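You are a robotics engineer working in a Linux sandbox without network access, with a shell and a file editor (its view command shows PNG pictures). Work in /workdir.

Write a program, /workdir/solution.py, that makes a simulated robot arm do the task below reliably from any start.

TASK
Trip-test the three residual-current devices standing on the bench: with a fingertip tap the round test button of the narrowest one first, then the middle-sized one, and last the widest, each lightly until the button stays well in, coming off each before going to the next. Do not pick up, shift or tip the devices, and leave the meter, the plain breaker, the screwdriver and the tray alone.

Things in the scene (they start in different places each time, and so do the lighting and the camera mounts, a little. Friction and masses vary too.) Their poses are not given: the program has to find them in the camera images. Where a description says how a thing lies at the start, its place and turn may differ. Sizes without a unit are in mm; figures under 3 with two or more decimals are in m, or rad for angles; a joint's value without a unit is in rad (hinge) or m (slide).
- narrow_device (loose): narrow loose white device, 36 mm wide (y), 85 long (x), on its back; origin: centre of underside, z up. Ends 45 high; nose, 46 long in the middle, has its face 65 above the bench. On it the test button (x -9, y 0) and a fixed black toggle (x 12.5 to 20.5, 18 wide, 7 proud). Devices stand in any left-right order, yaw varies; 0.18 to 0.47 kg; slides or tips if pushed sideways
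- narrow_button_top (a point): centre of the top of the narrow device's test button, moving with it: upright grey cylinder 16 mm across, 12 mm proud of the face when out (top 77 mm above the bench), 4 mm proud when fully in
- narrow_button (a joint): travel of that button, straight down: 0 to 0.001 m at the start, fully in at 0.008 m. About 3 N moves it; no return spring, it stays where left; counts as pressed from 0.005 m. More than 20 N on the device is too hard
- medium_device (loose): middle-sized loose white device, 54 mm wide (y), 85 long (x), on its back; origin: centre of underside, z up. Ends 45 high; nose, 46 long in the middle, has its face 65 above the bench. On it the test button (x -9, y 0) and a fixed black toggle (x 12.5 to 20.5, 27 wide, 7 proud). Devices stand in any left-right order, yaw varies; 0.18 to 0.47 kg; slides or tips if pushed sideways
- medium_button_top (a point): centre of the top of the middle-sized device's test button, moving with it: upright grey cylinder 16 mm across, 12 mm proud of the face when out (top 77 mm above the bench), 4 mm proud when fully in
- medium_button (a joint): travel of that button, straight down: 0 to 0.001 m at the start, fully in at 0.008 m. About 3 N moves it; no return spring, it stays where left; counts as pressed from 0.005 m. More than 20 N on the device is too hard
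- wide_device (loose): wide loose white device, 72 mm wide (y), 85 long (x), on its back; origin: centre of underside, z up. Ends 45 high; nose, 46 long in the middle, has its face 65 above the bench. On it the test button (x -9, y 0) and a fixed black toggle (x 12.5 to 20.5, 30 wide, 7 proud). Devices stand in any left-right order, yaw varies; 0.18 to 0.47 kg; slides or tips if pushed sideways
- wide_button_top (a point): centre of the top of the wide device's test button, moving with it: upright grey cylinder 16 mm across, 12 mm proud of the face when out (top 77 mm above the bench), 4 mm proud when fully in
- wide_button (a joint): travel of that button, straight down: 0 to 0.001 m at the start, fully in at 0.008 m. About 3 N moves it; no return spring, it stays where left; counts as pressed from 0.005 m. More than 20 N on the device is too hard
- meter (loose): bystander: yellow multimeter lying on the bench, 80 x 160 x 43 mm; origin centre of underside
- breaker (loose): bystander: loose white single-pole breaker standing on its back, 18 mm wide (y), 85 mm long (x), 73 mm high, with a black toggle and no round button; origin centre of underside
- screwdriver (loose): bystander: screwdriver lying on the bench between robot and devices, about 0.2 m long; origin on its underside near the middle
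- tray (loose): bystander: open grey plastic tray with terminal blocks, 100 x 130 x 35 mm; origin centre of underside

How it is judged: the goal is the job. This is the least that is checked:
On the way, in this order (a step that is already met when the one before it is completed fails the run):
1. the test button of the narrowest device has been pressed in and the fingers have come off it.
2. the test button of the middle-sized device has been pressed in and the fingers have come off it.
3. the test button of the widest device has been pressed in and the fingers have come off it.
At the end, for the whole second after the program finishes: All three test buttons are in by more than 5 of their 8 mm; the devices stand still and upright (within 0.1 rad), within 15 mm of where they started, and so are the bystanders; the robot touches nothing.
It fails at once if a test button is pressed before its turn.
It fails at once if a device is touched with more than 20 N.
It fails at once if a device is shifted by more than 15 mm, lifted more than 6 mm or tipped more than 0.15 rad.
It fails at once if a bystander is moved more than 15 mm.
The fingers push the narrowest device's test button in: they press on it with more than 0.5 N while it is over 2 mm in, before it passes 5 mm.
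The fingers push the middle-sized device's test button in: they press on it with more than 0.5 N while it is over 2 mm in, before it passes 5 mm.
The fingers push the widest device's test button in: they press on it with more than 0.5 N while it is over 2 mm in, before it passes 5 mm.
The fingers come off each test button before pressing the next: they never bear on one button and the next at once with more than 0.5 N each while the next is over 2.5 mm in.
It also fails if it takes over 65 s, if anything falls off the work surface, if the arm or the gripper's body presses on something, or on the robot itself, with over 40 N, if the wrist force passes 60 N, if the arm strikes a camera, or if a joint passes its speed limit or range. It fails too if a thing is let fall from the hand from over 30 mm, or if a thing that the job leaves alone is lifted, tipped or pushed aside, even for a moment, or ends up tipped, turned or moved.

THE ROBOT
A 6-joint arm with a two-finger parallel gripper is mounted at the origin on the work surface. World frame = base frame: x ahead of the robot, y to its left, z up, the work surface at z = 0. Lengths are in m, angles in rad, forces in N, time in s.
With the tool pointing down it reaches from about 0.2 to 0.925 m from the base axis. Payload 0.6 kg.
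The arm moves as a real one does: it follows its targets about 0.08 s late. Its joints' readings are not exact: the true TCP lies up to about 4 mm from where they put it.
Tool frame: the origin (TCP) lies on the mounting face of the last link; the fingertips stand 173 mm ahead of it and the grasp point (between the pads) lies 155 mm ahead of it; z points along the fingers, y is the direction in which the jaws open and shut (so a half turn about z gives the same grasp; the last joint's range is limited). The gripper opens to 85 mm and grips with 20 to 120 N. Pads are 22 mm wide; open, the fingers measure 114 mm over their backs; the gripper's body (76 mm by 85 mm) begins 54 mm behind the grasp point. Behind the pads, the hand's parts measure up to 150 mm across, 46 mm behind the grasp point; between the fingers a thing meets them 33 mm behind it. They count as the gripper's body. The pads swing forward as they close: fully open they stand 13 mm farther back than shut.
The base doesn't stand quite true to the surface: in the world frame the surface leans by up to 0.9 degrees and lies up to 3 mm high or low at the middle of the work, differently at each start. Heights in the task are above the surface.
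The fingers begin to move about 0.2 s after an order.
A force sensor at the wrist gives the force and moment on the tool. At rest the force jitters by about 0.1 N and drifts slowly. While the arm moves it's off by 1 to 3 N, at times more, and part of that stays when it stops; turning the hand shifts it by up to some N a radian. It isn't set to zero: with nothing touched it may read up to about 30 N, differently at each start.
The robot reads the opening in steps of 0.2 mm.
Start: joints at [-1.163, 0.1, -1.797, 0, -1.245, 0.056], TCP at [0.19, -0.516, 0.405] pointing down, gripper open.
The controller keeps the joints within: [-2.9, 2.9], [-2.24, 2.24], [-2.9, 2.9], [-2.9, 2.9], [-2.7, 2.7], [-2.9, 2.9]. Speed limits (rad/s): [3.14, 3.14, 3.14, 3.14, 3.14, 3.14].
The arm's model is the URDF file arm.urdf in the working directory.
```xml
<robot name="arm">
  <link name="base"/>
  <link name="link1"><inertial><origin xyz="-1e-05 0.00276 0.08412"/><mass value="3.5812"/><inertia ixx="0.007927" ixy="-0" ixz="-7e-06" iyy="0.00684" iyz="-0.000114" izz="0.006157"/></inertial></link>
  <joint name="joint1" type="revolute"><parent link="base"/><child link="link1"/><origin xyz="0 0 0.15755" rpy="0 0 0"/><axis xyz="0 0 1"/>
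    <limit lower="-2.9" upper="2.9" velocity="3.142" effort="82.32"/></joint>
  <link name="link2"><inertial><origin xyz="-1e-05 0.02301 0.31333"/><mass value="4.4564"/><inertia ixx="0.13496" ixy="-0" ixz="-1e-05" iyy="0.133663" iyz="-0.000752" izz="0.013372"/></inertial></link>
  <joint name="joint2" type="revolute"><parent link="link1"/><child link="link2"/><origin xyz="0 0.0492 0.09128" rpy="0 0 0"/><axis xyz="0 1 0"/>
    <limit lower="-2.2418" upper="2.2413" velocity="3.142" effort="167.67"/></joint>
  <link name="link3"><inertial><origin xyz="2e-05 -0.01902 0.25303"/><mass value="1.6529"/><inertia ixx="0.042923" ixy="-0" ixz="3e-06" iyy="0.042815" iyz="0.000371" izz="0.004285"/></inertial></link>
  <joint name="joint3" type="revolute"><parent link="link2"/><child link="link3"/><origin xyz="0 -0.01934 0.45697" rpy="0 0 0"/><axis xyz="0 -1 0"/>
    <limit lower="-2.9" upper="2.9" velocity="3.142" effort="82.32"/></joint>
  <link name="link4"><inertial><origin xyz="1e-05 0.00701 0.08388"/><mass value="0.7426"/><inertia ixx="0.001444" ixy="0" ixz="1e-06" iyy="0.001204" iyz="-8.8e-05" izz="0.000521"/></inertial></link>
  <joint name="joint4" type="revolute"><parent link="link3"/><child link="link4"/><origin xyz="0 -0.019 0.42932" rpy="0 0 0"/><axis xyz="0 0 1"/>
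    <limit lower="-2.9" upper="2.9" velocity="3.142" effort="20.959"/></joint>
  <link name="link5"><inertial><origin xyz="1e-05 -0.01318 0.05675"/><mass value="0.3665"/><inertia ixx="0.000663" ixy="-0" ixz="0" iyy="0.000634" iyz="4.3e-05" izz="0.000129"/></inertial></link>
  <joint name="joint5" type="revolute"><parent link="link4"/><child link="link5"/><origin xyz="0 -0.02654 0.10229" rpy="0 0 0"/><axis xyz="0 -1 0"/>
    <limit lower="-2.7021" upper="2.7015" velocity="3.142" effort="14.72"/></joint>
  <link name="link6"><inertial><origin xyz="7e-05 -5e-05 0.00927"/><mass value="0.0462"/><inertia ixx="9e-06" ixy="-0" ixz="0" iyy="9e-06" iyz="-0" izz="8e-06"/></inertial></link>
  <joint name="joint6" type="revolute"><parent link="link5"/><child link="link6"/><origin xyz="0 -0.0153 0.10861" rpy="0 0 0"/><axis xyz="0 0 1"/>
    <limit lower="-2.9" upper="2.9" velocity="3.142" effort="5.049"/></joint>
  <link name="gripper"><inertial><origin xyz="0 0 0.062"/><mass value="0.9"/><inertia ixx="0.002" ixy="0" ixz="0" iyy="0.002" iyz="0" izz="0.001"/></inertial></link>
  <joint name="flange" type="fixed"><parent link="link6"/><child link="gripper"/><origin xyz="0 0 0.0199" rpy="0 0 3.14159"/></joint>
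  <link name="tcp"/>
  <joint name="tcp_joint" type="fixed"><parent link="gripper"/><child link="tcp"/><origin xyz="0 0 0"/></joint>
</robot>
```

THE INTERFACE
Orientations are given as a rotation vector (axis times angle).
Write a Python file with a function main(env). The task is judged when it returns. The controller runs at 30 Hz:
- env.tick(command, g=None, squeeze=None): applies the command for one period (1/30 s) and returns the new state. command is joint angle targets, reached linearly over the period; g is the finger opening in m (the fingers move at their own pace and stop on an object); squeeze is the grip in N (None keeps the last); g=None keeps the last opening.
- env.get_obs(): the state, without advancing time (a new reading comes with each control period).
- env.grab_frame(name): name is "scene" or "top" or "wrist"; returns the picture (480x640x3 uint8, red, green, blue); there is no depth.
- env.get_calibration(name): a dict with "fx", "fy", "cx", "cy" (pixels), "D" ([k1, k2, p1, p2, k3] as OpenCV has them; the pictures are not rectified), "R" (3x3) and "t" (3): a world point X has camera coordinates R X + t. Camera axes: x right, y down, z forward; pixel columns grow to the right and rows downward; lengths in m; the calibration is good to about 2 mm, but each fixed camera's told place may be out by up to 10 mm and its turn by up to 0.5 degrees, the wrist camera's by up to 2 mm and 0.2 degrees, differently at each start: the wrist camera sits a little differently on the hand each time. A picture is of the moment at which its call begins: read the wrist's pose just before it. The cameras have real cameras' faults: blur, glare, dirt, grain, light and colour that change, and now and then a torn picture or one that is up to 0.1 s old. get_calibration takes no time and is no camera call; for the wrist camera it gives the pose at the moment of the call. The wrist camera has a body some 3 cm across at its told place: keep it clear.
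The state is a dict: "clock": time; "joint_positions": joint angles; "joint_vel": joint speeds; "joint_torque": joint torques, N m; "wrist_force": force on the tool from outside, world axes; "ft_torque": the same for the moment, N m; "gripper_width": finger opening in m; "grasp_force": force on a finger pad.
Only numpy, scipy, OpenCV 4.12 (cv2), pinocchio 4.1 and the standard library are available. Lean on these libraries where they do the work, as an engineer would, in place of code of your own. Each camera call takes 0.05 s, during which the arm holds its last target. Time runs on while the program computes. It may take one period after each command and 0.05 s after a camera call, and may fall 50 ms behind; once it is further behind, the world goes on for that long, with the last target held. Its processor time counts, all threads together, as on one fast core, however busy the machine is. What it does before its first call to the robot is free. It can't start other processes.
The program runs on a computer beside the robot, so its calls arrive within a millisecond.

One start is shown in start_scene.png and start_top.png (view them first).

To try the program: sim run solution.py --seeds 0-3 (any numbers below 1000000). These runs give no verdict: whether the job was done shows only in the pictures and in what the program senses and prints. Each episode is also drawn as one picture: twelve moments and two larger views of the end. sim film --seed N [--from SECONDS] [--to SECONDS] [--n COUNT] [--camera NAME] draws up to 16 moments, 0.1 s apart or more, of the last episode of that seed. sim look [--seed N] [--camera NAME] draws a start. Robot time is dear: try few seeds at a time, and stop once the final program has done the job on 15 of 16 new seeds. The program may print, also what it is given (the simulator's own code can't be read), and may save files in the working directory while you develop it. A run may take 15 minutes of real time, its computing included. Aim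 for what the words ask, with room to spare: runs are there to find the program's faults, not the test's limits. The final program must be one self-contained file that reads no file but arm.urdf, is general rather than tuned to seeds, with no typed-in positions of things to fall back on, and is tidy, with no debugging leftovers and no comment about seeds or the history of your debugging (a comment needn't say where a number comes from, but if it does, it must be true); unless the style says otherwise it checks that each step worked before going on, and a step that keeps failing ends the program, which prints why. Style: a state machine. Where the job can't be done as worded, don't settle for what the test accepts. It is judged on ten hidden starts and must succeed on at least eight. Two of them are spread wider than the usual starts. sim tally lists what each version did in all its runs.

View /workdir/start_scene.png

View /workdir/start_top.png

```bash
cd /workdir; ls -la; sim --help; nproc; python3 -c "import cv2,pinocchio;print(cv2.__version__)"
```

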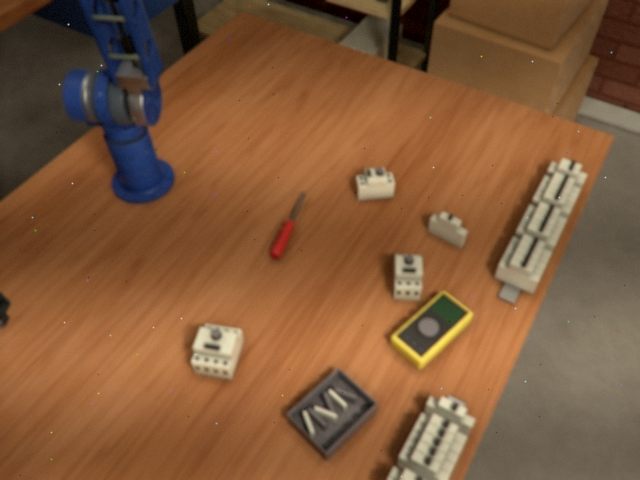

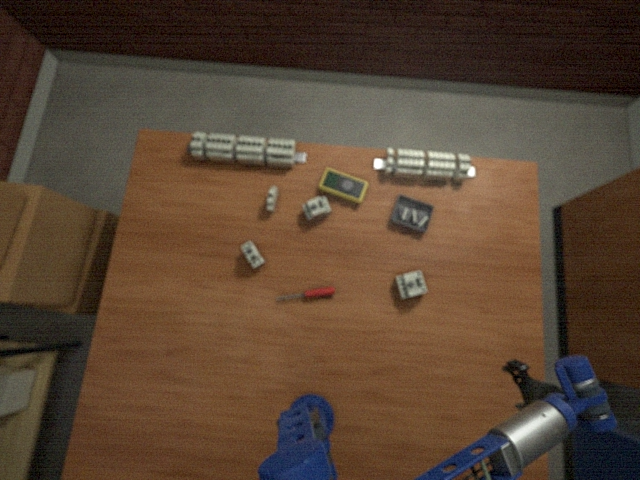

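```text
total 924
drwxr-xr-x  3 agent agent   4096 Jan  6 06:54 .
drwxr-xr-x 23 root  root    4096 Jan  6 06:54 ..
-rw-r--r--  1 agent agent   3021 Jan  1  1970 arm.urdf
drwxr-xr-x  2 agent agent   4096 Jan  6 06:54 pics
-rw-r--r--  1 agent agent 400963 Jan  1  1970 start_scene.png
-rw-r--r--  1 agent agent 526891 Jan  1  1970 start_top.png
usage: sim [-h] {run,look,film,tally} ...

positional arguments:
  {run,look,film,tally}

options:
  -h, --help            show this help message and exit
4
4.12.0
```

```bash
cd /workdir; ls pics; sim run --help; sim look --help; sim film --help
cat > probe.py <<'E'
import numpy as np, cv2, pickle
def main(env):
    np.set_printoptions(precision=4,suppress=True)
    print(env.get_obs())
    for n in ("scene","top","wrist"):
        print(n, env.get_calibration(n))
        cv2.imwrite(f"/workdir/p_{n}.png", env.grab_frame(n)[...,::-1])
E
sim run probe.py --seeds 0; ls . pics
```

```text
usage: sim run [-h] [--seeds SEEDS] [--film] program

positional arguments:
  program

options:
  -h, --help     show this help message and exit
  --seeds SEEDS
  --film
usage: sim look [-h] [--seed SEED] [--camera CAMERA]

options:
  -h, --help       show this help message and exit
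  --seed SEED
  --camera CAMERA
usage: sim film [-h] [--seed SEED] [--from START] [--to STOP] [--n N]
                [--camera CAMERA]

options:
  -h, --help       show this help message and exit
  --seed SEED
  --from START
  --to STOP
  --n N
  --camera CAMERA
seed 0: ran (1.45 s)
  peaks (forces smoothed over 0.04 s; joint_speed as a share of its limit): {'wrist_N': 0.02, 'joint_speed': 0.0}
  printed:
    {'clock': 0.0, 'joint_positions': array([-1.1626,  0.0998, -1.7984,  0.0001, -1.2447,  0.0564]), 'joint_vel': array([ 0.0006, -0.0007, -0.0015, -0.0006, -0.0018, -0.0001]), 'joint_torque': array([ -0.062 , -18.9482,  14.0146,  -0.4669,   0.0161,   0.005 ]), 'wrist_force': array([  3.3821,   6.4651, -10.8267]), 'ft_torque': array([ 0.21  , -0.0135,  0.0589]), 'grasp_force': 0.0, 'gripper_width': 0.085383}
    scene {'fx': 603.4666666666667, 'fy': 603.4666666666667, 'cx': 337.5, 'cy': 254.5666666666667, 'D': array([-0.0103,  0.    ,  0.    ,  0.    ,  0.    ]), 'R': array([[ 0.8673,  0.4978,  0.0064],
           [ 0.3917, -0.6743, -0.626 ],
           [-0.3073,  0.5454, -0.7798]]), 't': array([-0.4847, -0.1872,  1.4762])}
    top {'fx': 348.29333333333335, 'fy': 348.29333333333335, 'cx': 329.14000000000004, 'cy': 239.02666666666667, 'D': array([0., 0., 0., 0., 0.]), 'R': array([[ 0.0192, -0.9998, -0.005 ],
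           [-0.9771, -0.0177, -0.2119],
           [ 0.2118,  0.009 , -0.9773]]), 't': array([-0.0265,  0.5819,  1.1097])}
    wrist {'fx': 422.1333333333333, 'fy': 422.1333333333333, 'cx': 316.56666666666666, 'cy': 239.63333333333333, 'D': array([0.043, 0.   , 0.   , 0.   , 0.   ]), 'R': array([[-0.9389, -0.3443,  0.0004],
           [-0.3315,  0.9044,  0.2687],
           [-0.0928,  0.2521, -0.9632]]), 't': array([-0.0055,  0.4942,  0.5255])}
1 run
.:
arm.urdf
p_scene.png
p_top.png
p_wrist.png
pics
probe.py
start_scene.png
start_top.png

pics:
```

```bash
cd /workdir; for s in 1 2 3 4 5 6; do sim look --seed $s --camera top; sim look --seed $s --camera scene; done; ls pics
```

View /workdir/p_wrist.png

```text
picture: /workdir/pics/look_1.png
picture: /workdir/pics/look_2.png
picture: /workdir/pics/look_3.png
picture: /workdir/pics/look_4.png
picture: /workdir/pics/look_5.png
picture: /workdir/pics/look_6.png
picture: /workdir/pics/look_7.png
picture: /workdir/pics/look_8.png
picture: /workdir/pics/look_9.png
picture: /workdir/pics/look_10.png
picture: /workdir/pics/look_11.png
picture: /workdir/pics/look_12.png
look_1.png
look_10.png
look_11.png
look_12.png
look_2.png
look_3.png
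look_4.png
look_5.png
look_6.png
look_7.png
look_8.png
look_9.png
```

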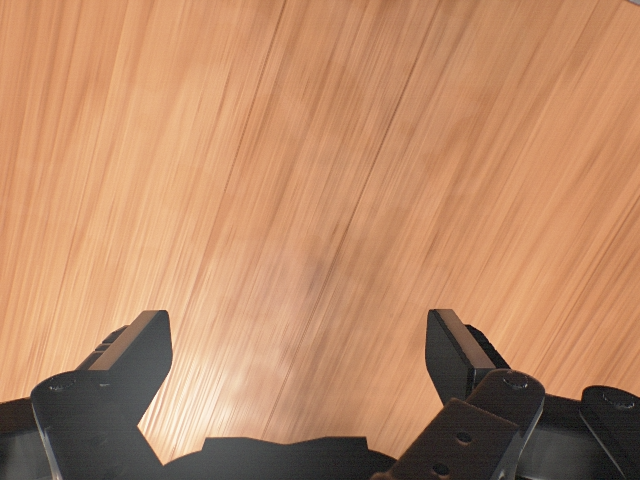

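```bash
cd /workdir; python3 -c "
import cv2,numpy as np
a=[cv2.imread(f'pics/look_{i}.png') for i in range(1,13)]
print(a[0].shape)
cv2.imwrite('m1.png',np.vstack([np.hstack(a[0:6:2]),np.hstack(a[6:12:2])]))
cv2.imwrite('m2.png',np.vstack([np.hstack(a[1:6:2]),np.hstack(a[7:12:2])]))
"
```

View /workdir/m1.png

View /workdir/m2.png

```text
(480, 640, 3)
```

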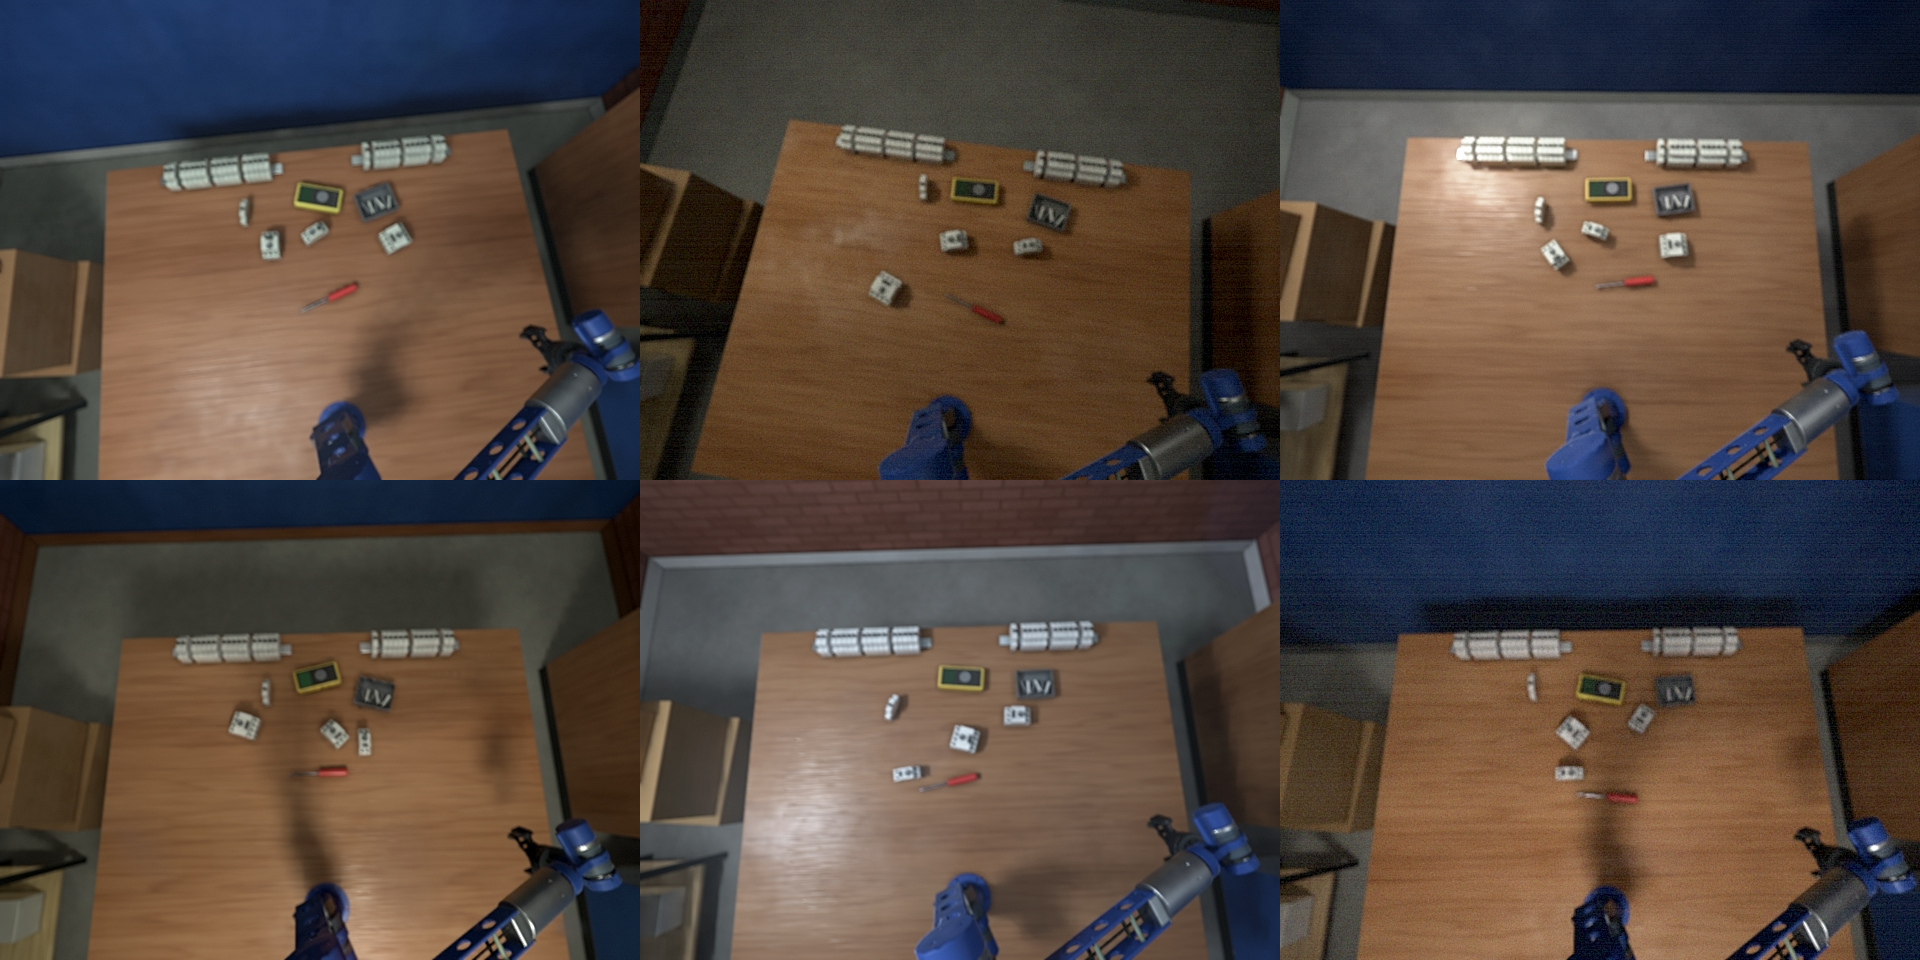

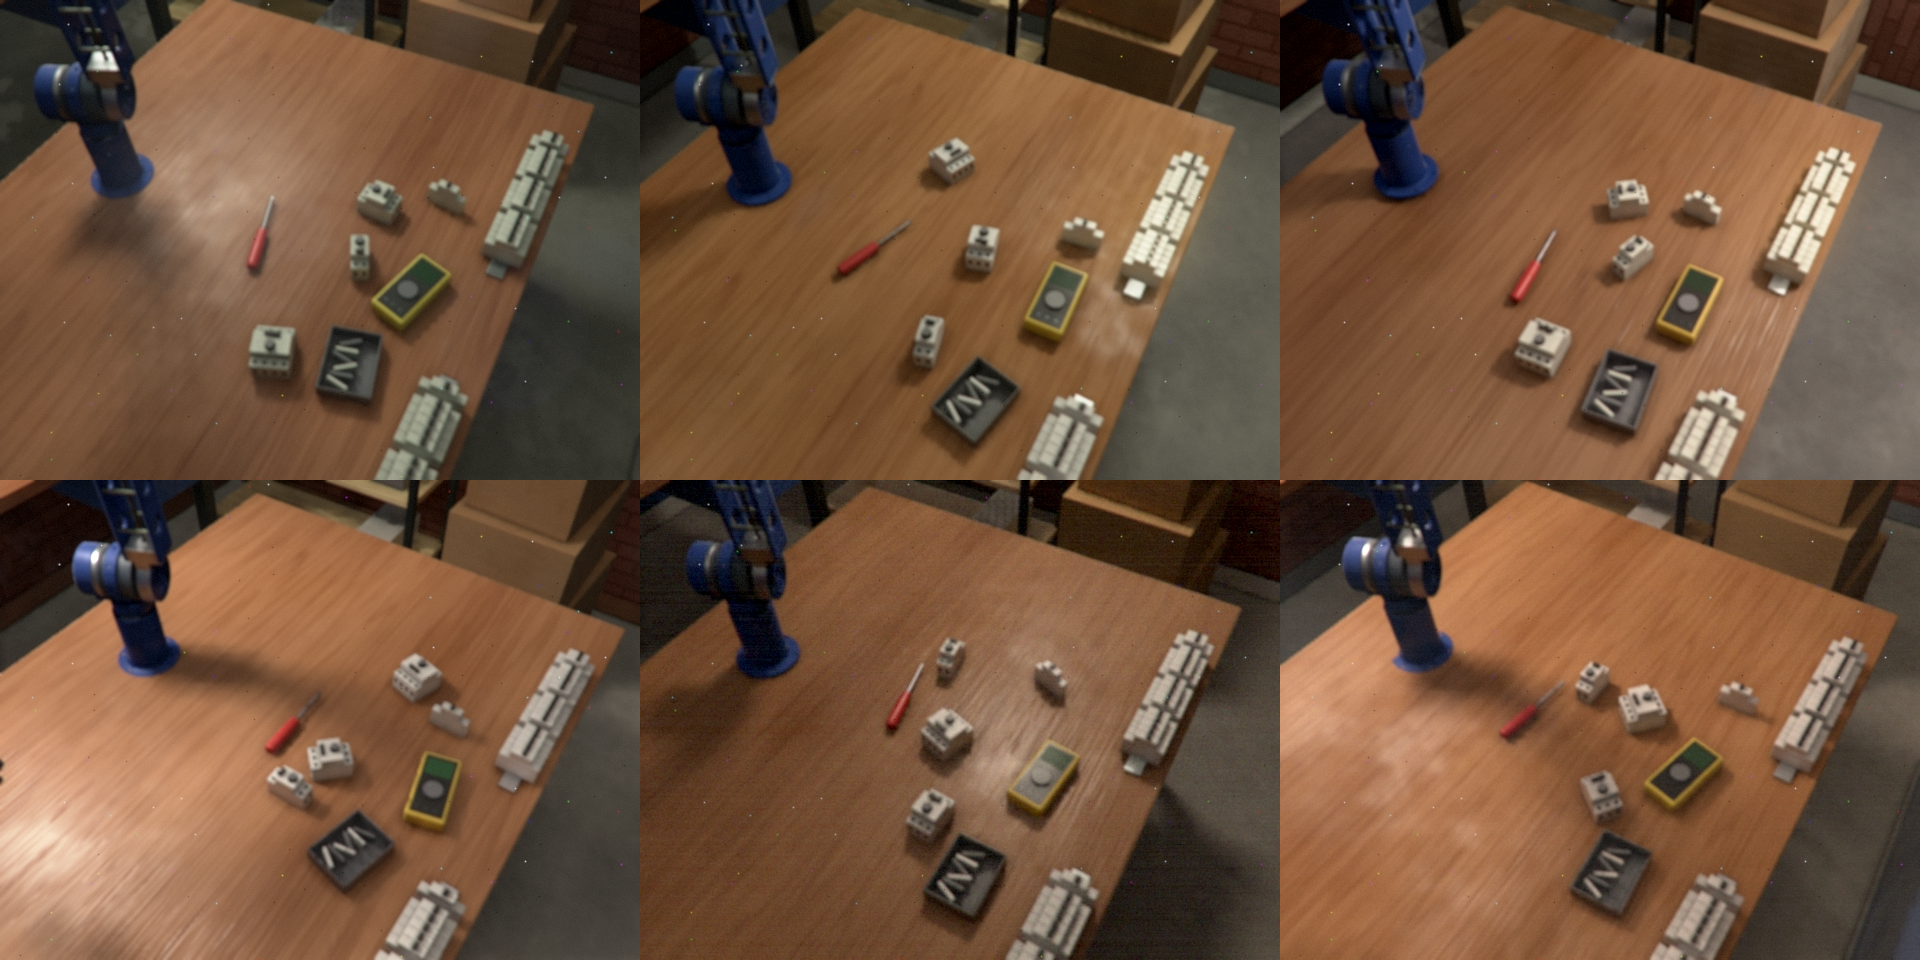

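```bash
cd /workdir; mkdir -p dev data; cat > dev/base.py <<'E'
import cv2
import numpy as np
import pinocchio as pin
from scipy.spatial.transform import Rotation

DT = 1/30
class Arm:
    def __init__(self, env):
        self.env = env
        self.model = pin.buildModelFromUrdf("arm.urdf")
        self.data = self.model.createData()
        self.tcp = self.model.getFrameId("tcp")
        self.obs = env.get_obs()
        self.target = np.array(self.obs["joint_positions"])
    def fk(self, q):
        pin.framesForwardKinematics(self.model, self.data, q)
        return self.data.oMf[self.tcp].copy()
    def ik(self, tip, yaw, q):
        R = Rotation.from_euler("xz", [np.pi, yaw]).as_matrix()
        goal = pin.SE3(R, np.asarray(tip) + [0, 0, 0.173])
        q = q.copy()
        for _ in range(60):
            err = pin.log6(self.fk(q).actInv(goal)).vector
            if np.linalg.norm(err) < 1e-6: return q
            J = pin.computeFrameJacobian(self.model, self.data, q, self.tcp)
            dq = np.linalg.solve(J.T@J + 1e-6*np.eye(6), J.T@err)
            q += dq*min(1, 0.3/np.abs(dq).max())
        raise RuntimeError("ik")
    def tick(self, q, g=None):
        self.target = q
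        self.obs = self.env.tick(q, g)
    def move(self, tip, yaw, g=None):
        q0 = self.target; q1 = self.ik(tip, yaw, q0)
        n = int(max(0.6, np.abs(q1-q0).max()*1.875/1.6)/DT)
        for s in np.linspace(0,1,n+1)[1:]:
            self.tick(q0+(q1-q0)*(10*s**3-15*s**4+6*s**5), g)
        for _ in range(8): self.tick(q1)
E
cat > dev/t.py <<'E'
import sys; sys.path.insert(0,'dev')
from base import *
np.set_printoptions(precision=4,suppress=True)
class E:
    def get_obs(s): return {"joint_positions":np.array([-1.1626,  0.0998, -1.7984,  0.0001, -1.2447,  0.0564])}
a=Arm(E()); T=a.fk(a.target); print(T)
R=np.array([[-0.9389, -0.3443,  0.0004],[-0.3315,  0.9044,  0.2687],[-0.0928,  0.2521, -0.9632]]);t=np.array([-0.0055,  0.4942,  0.5255])
C=-R.T@t; print(C, T.actInv(C), T.rotation.T@R.T)
for yaw in (0,np.pi/2,np.pi,-np.pi/2): print(yaw,a.ik([.5,0,.2],yaw,a.target))
E
python3 dev/t.py
```

```text
  R =
    0.344557    -0.938765 -0.000432009
   -0.938765    -0.344557   0.00123753
 -0.00131061 -2.08456e-05    -0.999999
  p = 0.189398 -0.51594 0.404054

[ 0.2074 -0.5813  0.3734] [0.0676 0.0056 0.0306] [[-0.0003 -0.9636 -0.2674]
 [ 1.     -0.0004  0.0003]
 [-0.0004 -0.2674  0.9636]]
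0 [ 0.062   0.018  -1.9471 -0.     -1.1765  0.062 ]
1.5707963267948966 [ 0.062   0.018  -1.9471 -0.     -1.1765 -1.5088]
3.141592653589793 [ 0.062   0.018  -1.9471 -0.     -1.1765  3.2036]
-1.5707963267948966 [ 0.062   0.018  -1.9471 -0.     -1.1765  1.6328]
```

```bash
cd /workdir; rm p_*.png; cat > probe.py <<'E'
import numpy as np, pickle
def main(env):
    d={}
    for n in ("top","scene"):
        d[n]=(env.get_calibration(n),[env.grab_frame(n) for _ in range(5 if n=="top" else 3)])
    key=int(abs(d["top"][0]["t"][0])*1e6)
    pickle.dump(d,open(f"/workdir/data/fixed_{key}.pkl","wb")); print(key)
E
sim run probe.py --seeds 0-11 | grep -v peaks | paste - - -
cat > dev/t2.py <<'E'
import glob,pickle,cv2,numpy as np
def ortho(img,c,z,x0,x1,y0,y1,res):
    X,Y=np.meshgrid(np.arange(x1,x0,-res),np.arange(y1,y0,-res),indexing='ij')
    P=np.stack([X,Y,np.full_like(X,z)],-1)@c['R'].T+c['t']
    u=P[...,:2]/P[...,2:]; u=u*(1+c['D'][0]*(u**2).sum(-1,keepdims=True))
    m=(u*[c['fx'],c['fy']]+[c['cx'],c['cy']]).astype(np.float32)
    return cv2.remap(img,m,None,cv2.INTER_LINEAR)
o=[]
for f in sorted(glob.glob('data/fixed*')):
    d=pickle.load(open(f,'rb')); c,fr=d['top']
    print(f,-c['R'].T@c['t'])
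    o.append(ortho(np.median(fr,0).astype(np.uint8),c,.055,.2,.95,-.55,.55,.002)[...,::-1])
cv2.imwrite('m1.png',np.vstack([np.hstack(o[i:i+3]) for i in range(0,12,3)]))
E
python3 dev/t2.py
```

View /workdir/m1.png

```text
seed 0: ran (1.7 s)	  printed:	    26543
seed 1: ran (1.7 s)	  printed:	    47944
seed 2: ran (1.7 s)	  printed:	    68416
seed 3: ran (1.7 s)	  printed:	    31317
seed 4: ran (1.7 s)	  printed:	    4041
seed 5: ran (1.7 s)	  printed:	    2587
seed 6: ran (1.7 s)	  printed:	    15466
seed 7: ran (1.7 s)	  printed:	    59027
seed 8: ran (1.7 s)	  printed:	    7244
seed 9: ran (1.7 s)	  printed:	    61405
seed 10: ran (1.7 s)	  printed:	    36007
seed 11: ran (1.7 s)	  printed:	    5671
12 run		
data/fixed_15466.pkl [ 0.33682844 -0.01336156  1.18928791]
data/fixed_2587.pkl [ 0.33444409 -0.03181019  1.21366334]
data/fixed_26543.pkl [ 0.33409218 -0.02617705  1.20768832]
data/fixed_31317.pkl [ 0.33981212 -0.03300794  1.21566568]
data/fixed_36007.pkl [ 0.33922634 -0.03217222  1.2093162 ]
data/fixed_4041.pkl [ 0.35634882 -0.02046681  1.21081501]
data/fixed_47944.pkl [0.34290573 0.0070646  1.18663305]
data/fixed_5671.pkl [ 0.33233961 -0.0087125   1.21551955]
data/fixed_59027.pkl [ 0.3036599  -0.03135057  1.19260007]
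data/fixed_61405.pkl [ 0.35966852 -0.01233265  1.20418691]
data/fixed_68416.pkl [ 0.3263678  -0.03685242  1.18799444]
data/fixed_7244.pkl [ 0.33653099 -0.00208747  1.22249189]
```

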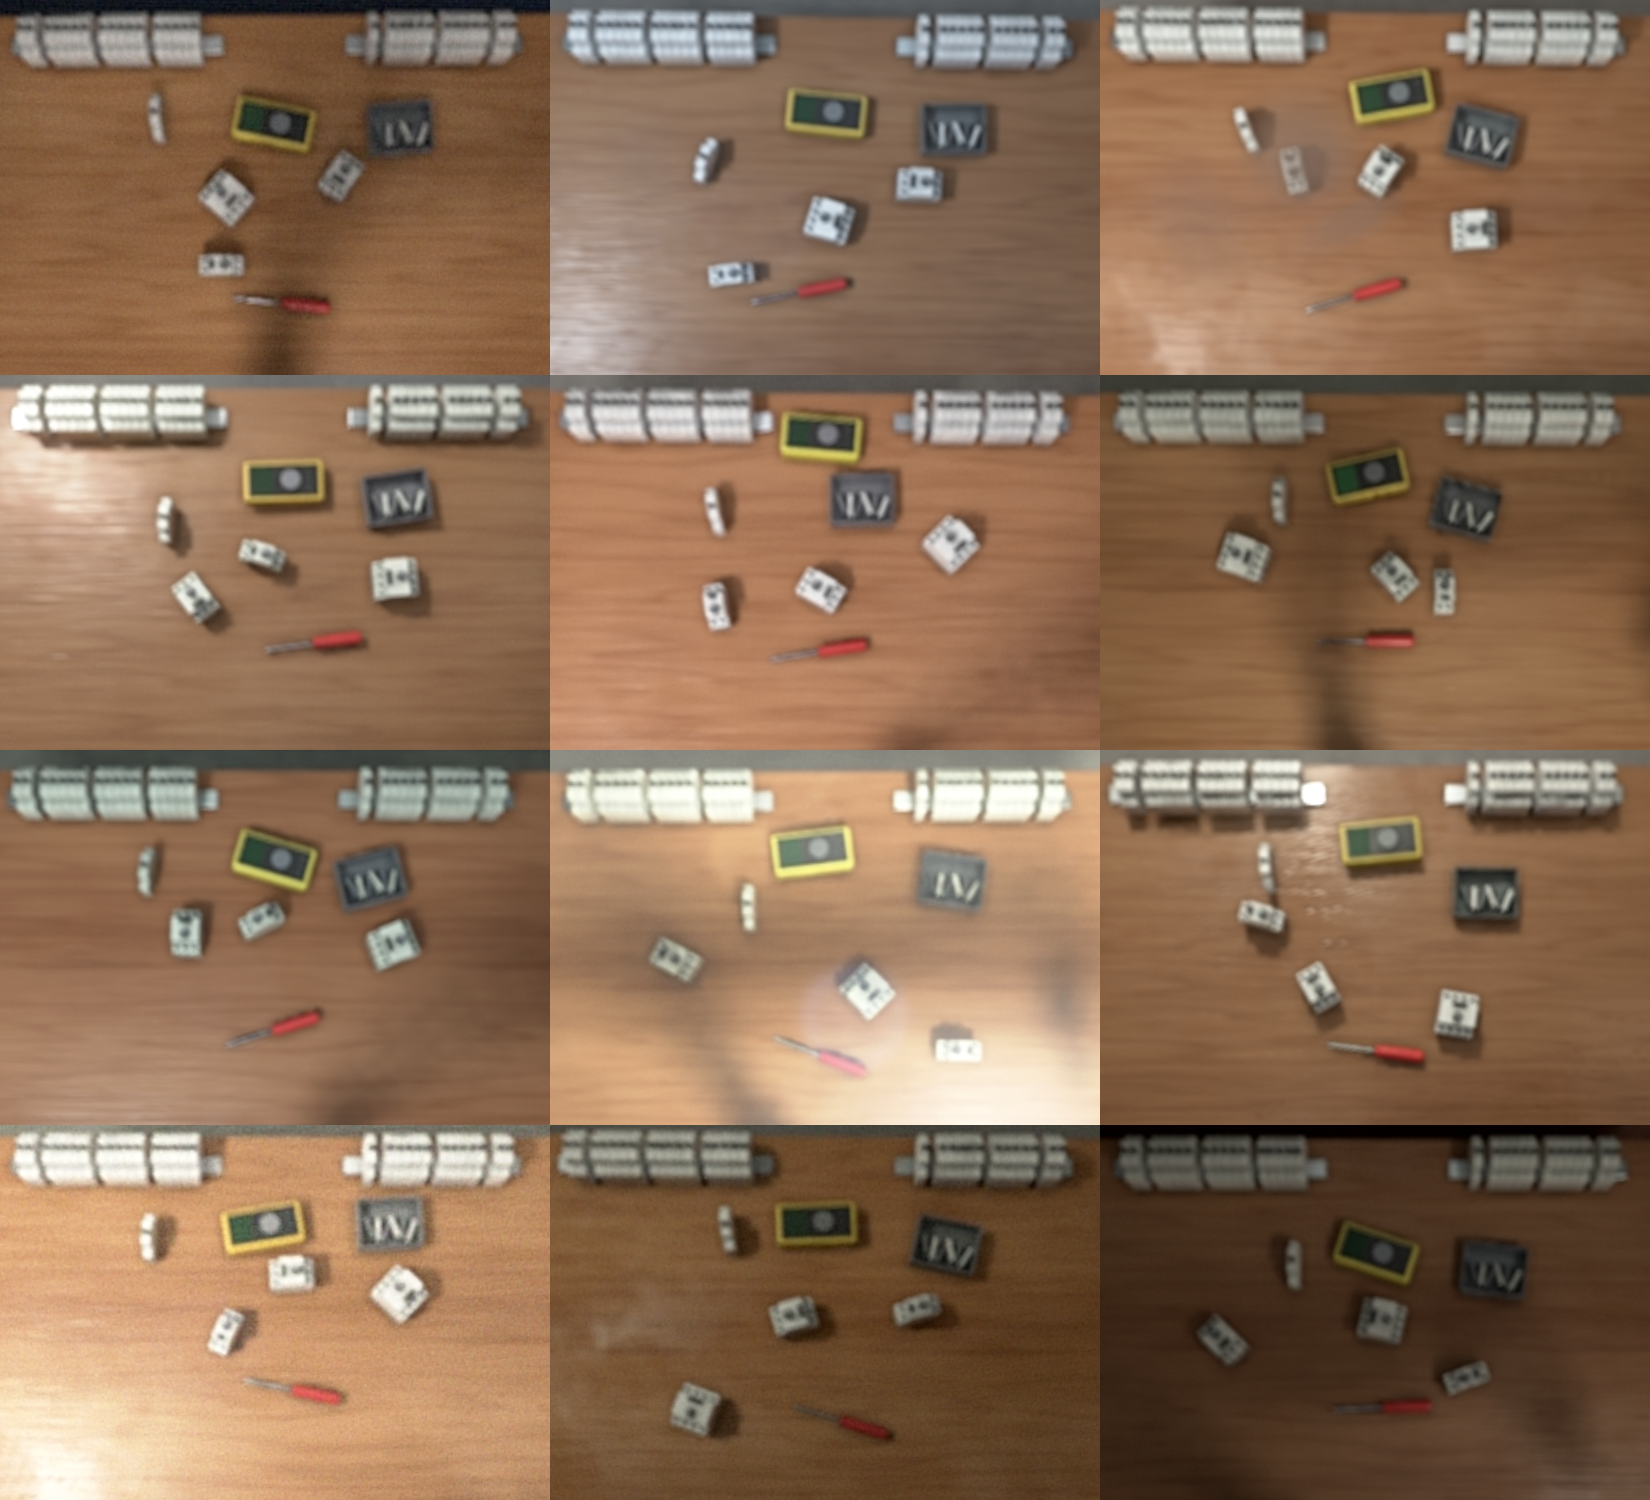

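```bash
cd /workdir; cat > dev/cand.py <<'E'
import cv2,numpy as np
from scipy import ndimage
def project(c,P):
    P=P@c['R'].T+c['t']
    u=P[...,:2]/P[...,2:]; u=u*(1+c['D'][0]*(u**2).sum(-1,keepdims=True))
    return (u*[c['fx'],c['fy']]+[c['cx'],c['cy']]).astype(np.float32)
def cands(img,c,dbg=None):
    res=.004
    xs,ys=np.arange(.15,.95,res),np.arange(-.6,.6,res)
    X,Y=np.meshgrid(xs,ys,indexing='ij')
    plan=cv2.remap(cv2.GaussianBlur(img,(0,0),.7),project(c,np.stack([X,Y,np.full_like(X,.05)],-1)),None,cv2.INTER_LINEAR)
    bench=cv2.medianBlur(plan,51).astype(np.float32)+5
    rel=(plan.astype(np.float32)+5)/bench
    white=np.clip(rel[...,2]-np.maximum(rel[...,0],.9),0,None)
    white=white/(bench[...,0]/bench[...,2]-.9).clip(.15)
    g=np.arange(-16,17)*res; U,V=np.meshgrid(g,g,indexing='ij')
    best=np.full(X.shape,-9.)
    w=np.sqrt(white)
    for W in (.036,.054,.072):
        for a in np.arange(0,np.pi,np.pi/12):
            u,v=U*np.cos(a)+V*np.sin(a),V*np.cos(a)-U*np.sin(a)
            d=np.maximum(abs(u)-.0425,abs(v)-W/2)
            i,o=d<0,(d>.006)&(d<.018)
            k=(i/i.sum()-o/o.sum()).astype(np.float32)
            best=np.maximum(best,cv2.filter2D(w,-1,k))
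    pk=np.argwhere((best==ndimage.maximum_filter(best,21))&(X<.8)&(X>.22))
    pk=sorted(pk,key=lambda p:-best[tuple(p)])[:7]
    if dbg is not None:
        v=cv2.cvtColor((w*200).clip(0,255).astype(np.uint8),cv2.COLOR_GRAY2BGR); v=cv2.resize(v,None,fx=2,fy=2)
        for n,p in enumerate(pk): cv2.putText(v,f"{n}:{best[tuple(p)]:.2f}",(2*p[1],2*p[0]),0,.45,(0,0,255),1)
        dbg.append(v)
    return [(X[tuple(p)],Y[tuple(p)],best[tuple(p)]) for p in pk]
E
cat > dev/t3.py <<'E'
import sys,glob,pickle; sys.path.insert(0,'dev')
from cand import *
o=[]
for f in sorted(glob.glob('data/fixed*')):
    c,fr=pickle.load(open(f,'rb'))['top']
    cands(np.median(fr,0).astype(np.uint8),c,o)
cv2.imwrite('m1.png',np.vstack([np.hstack(o[i:i+3]) for i in range(0,12,3)]))
E
python3 dev/t3.py
```

View /workdir/m1.png

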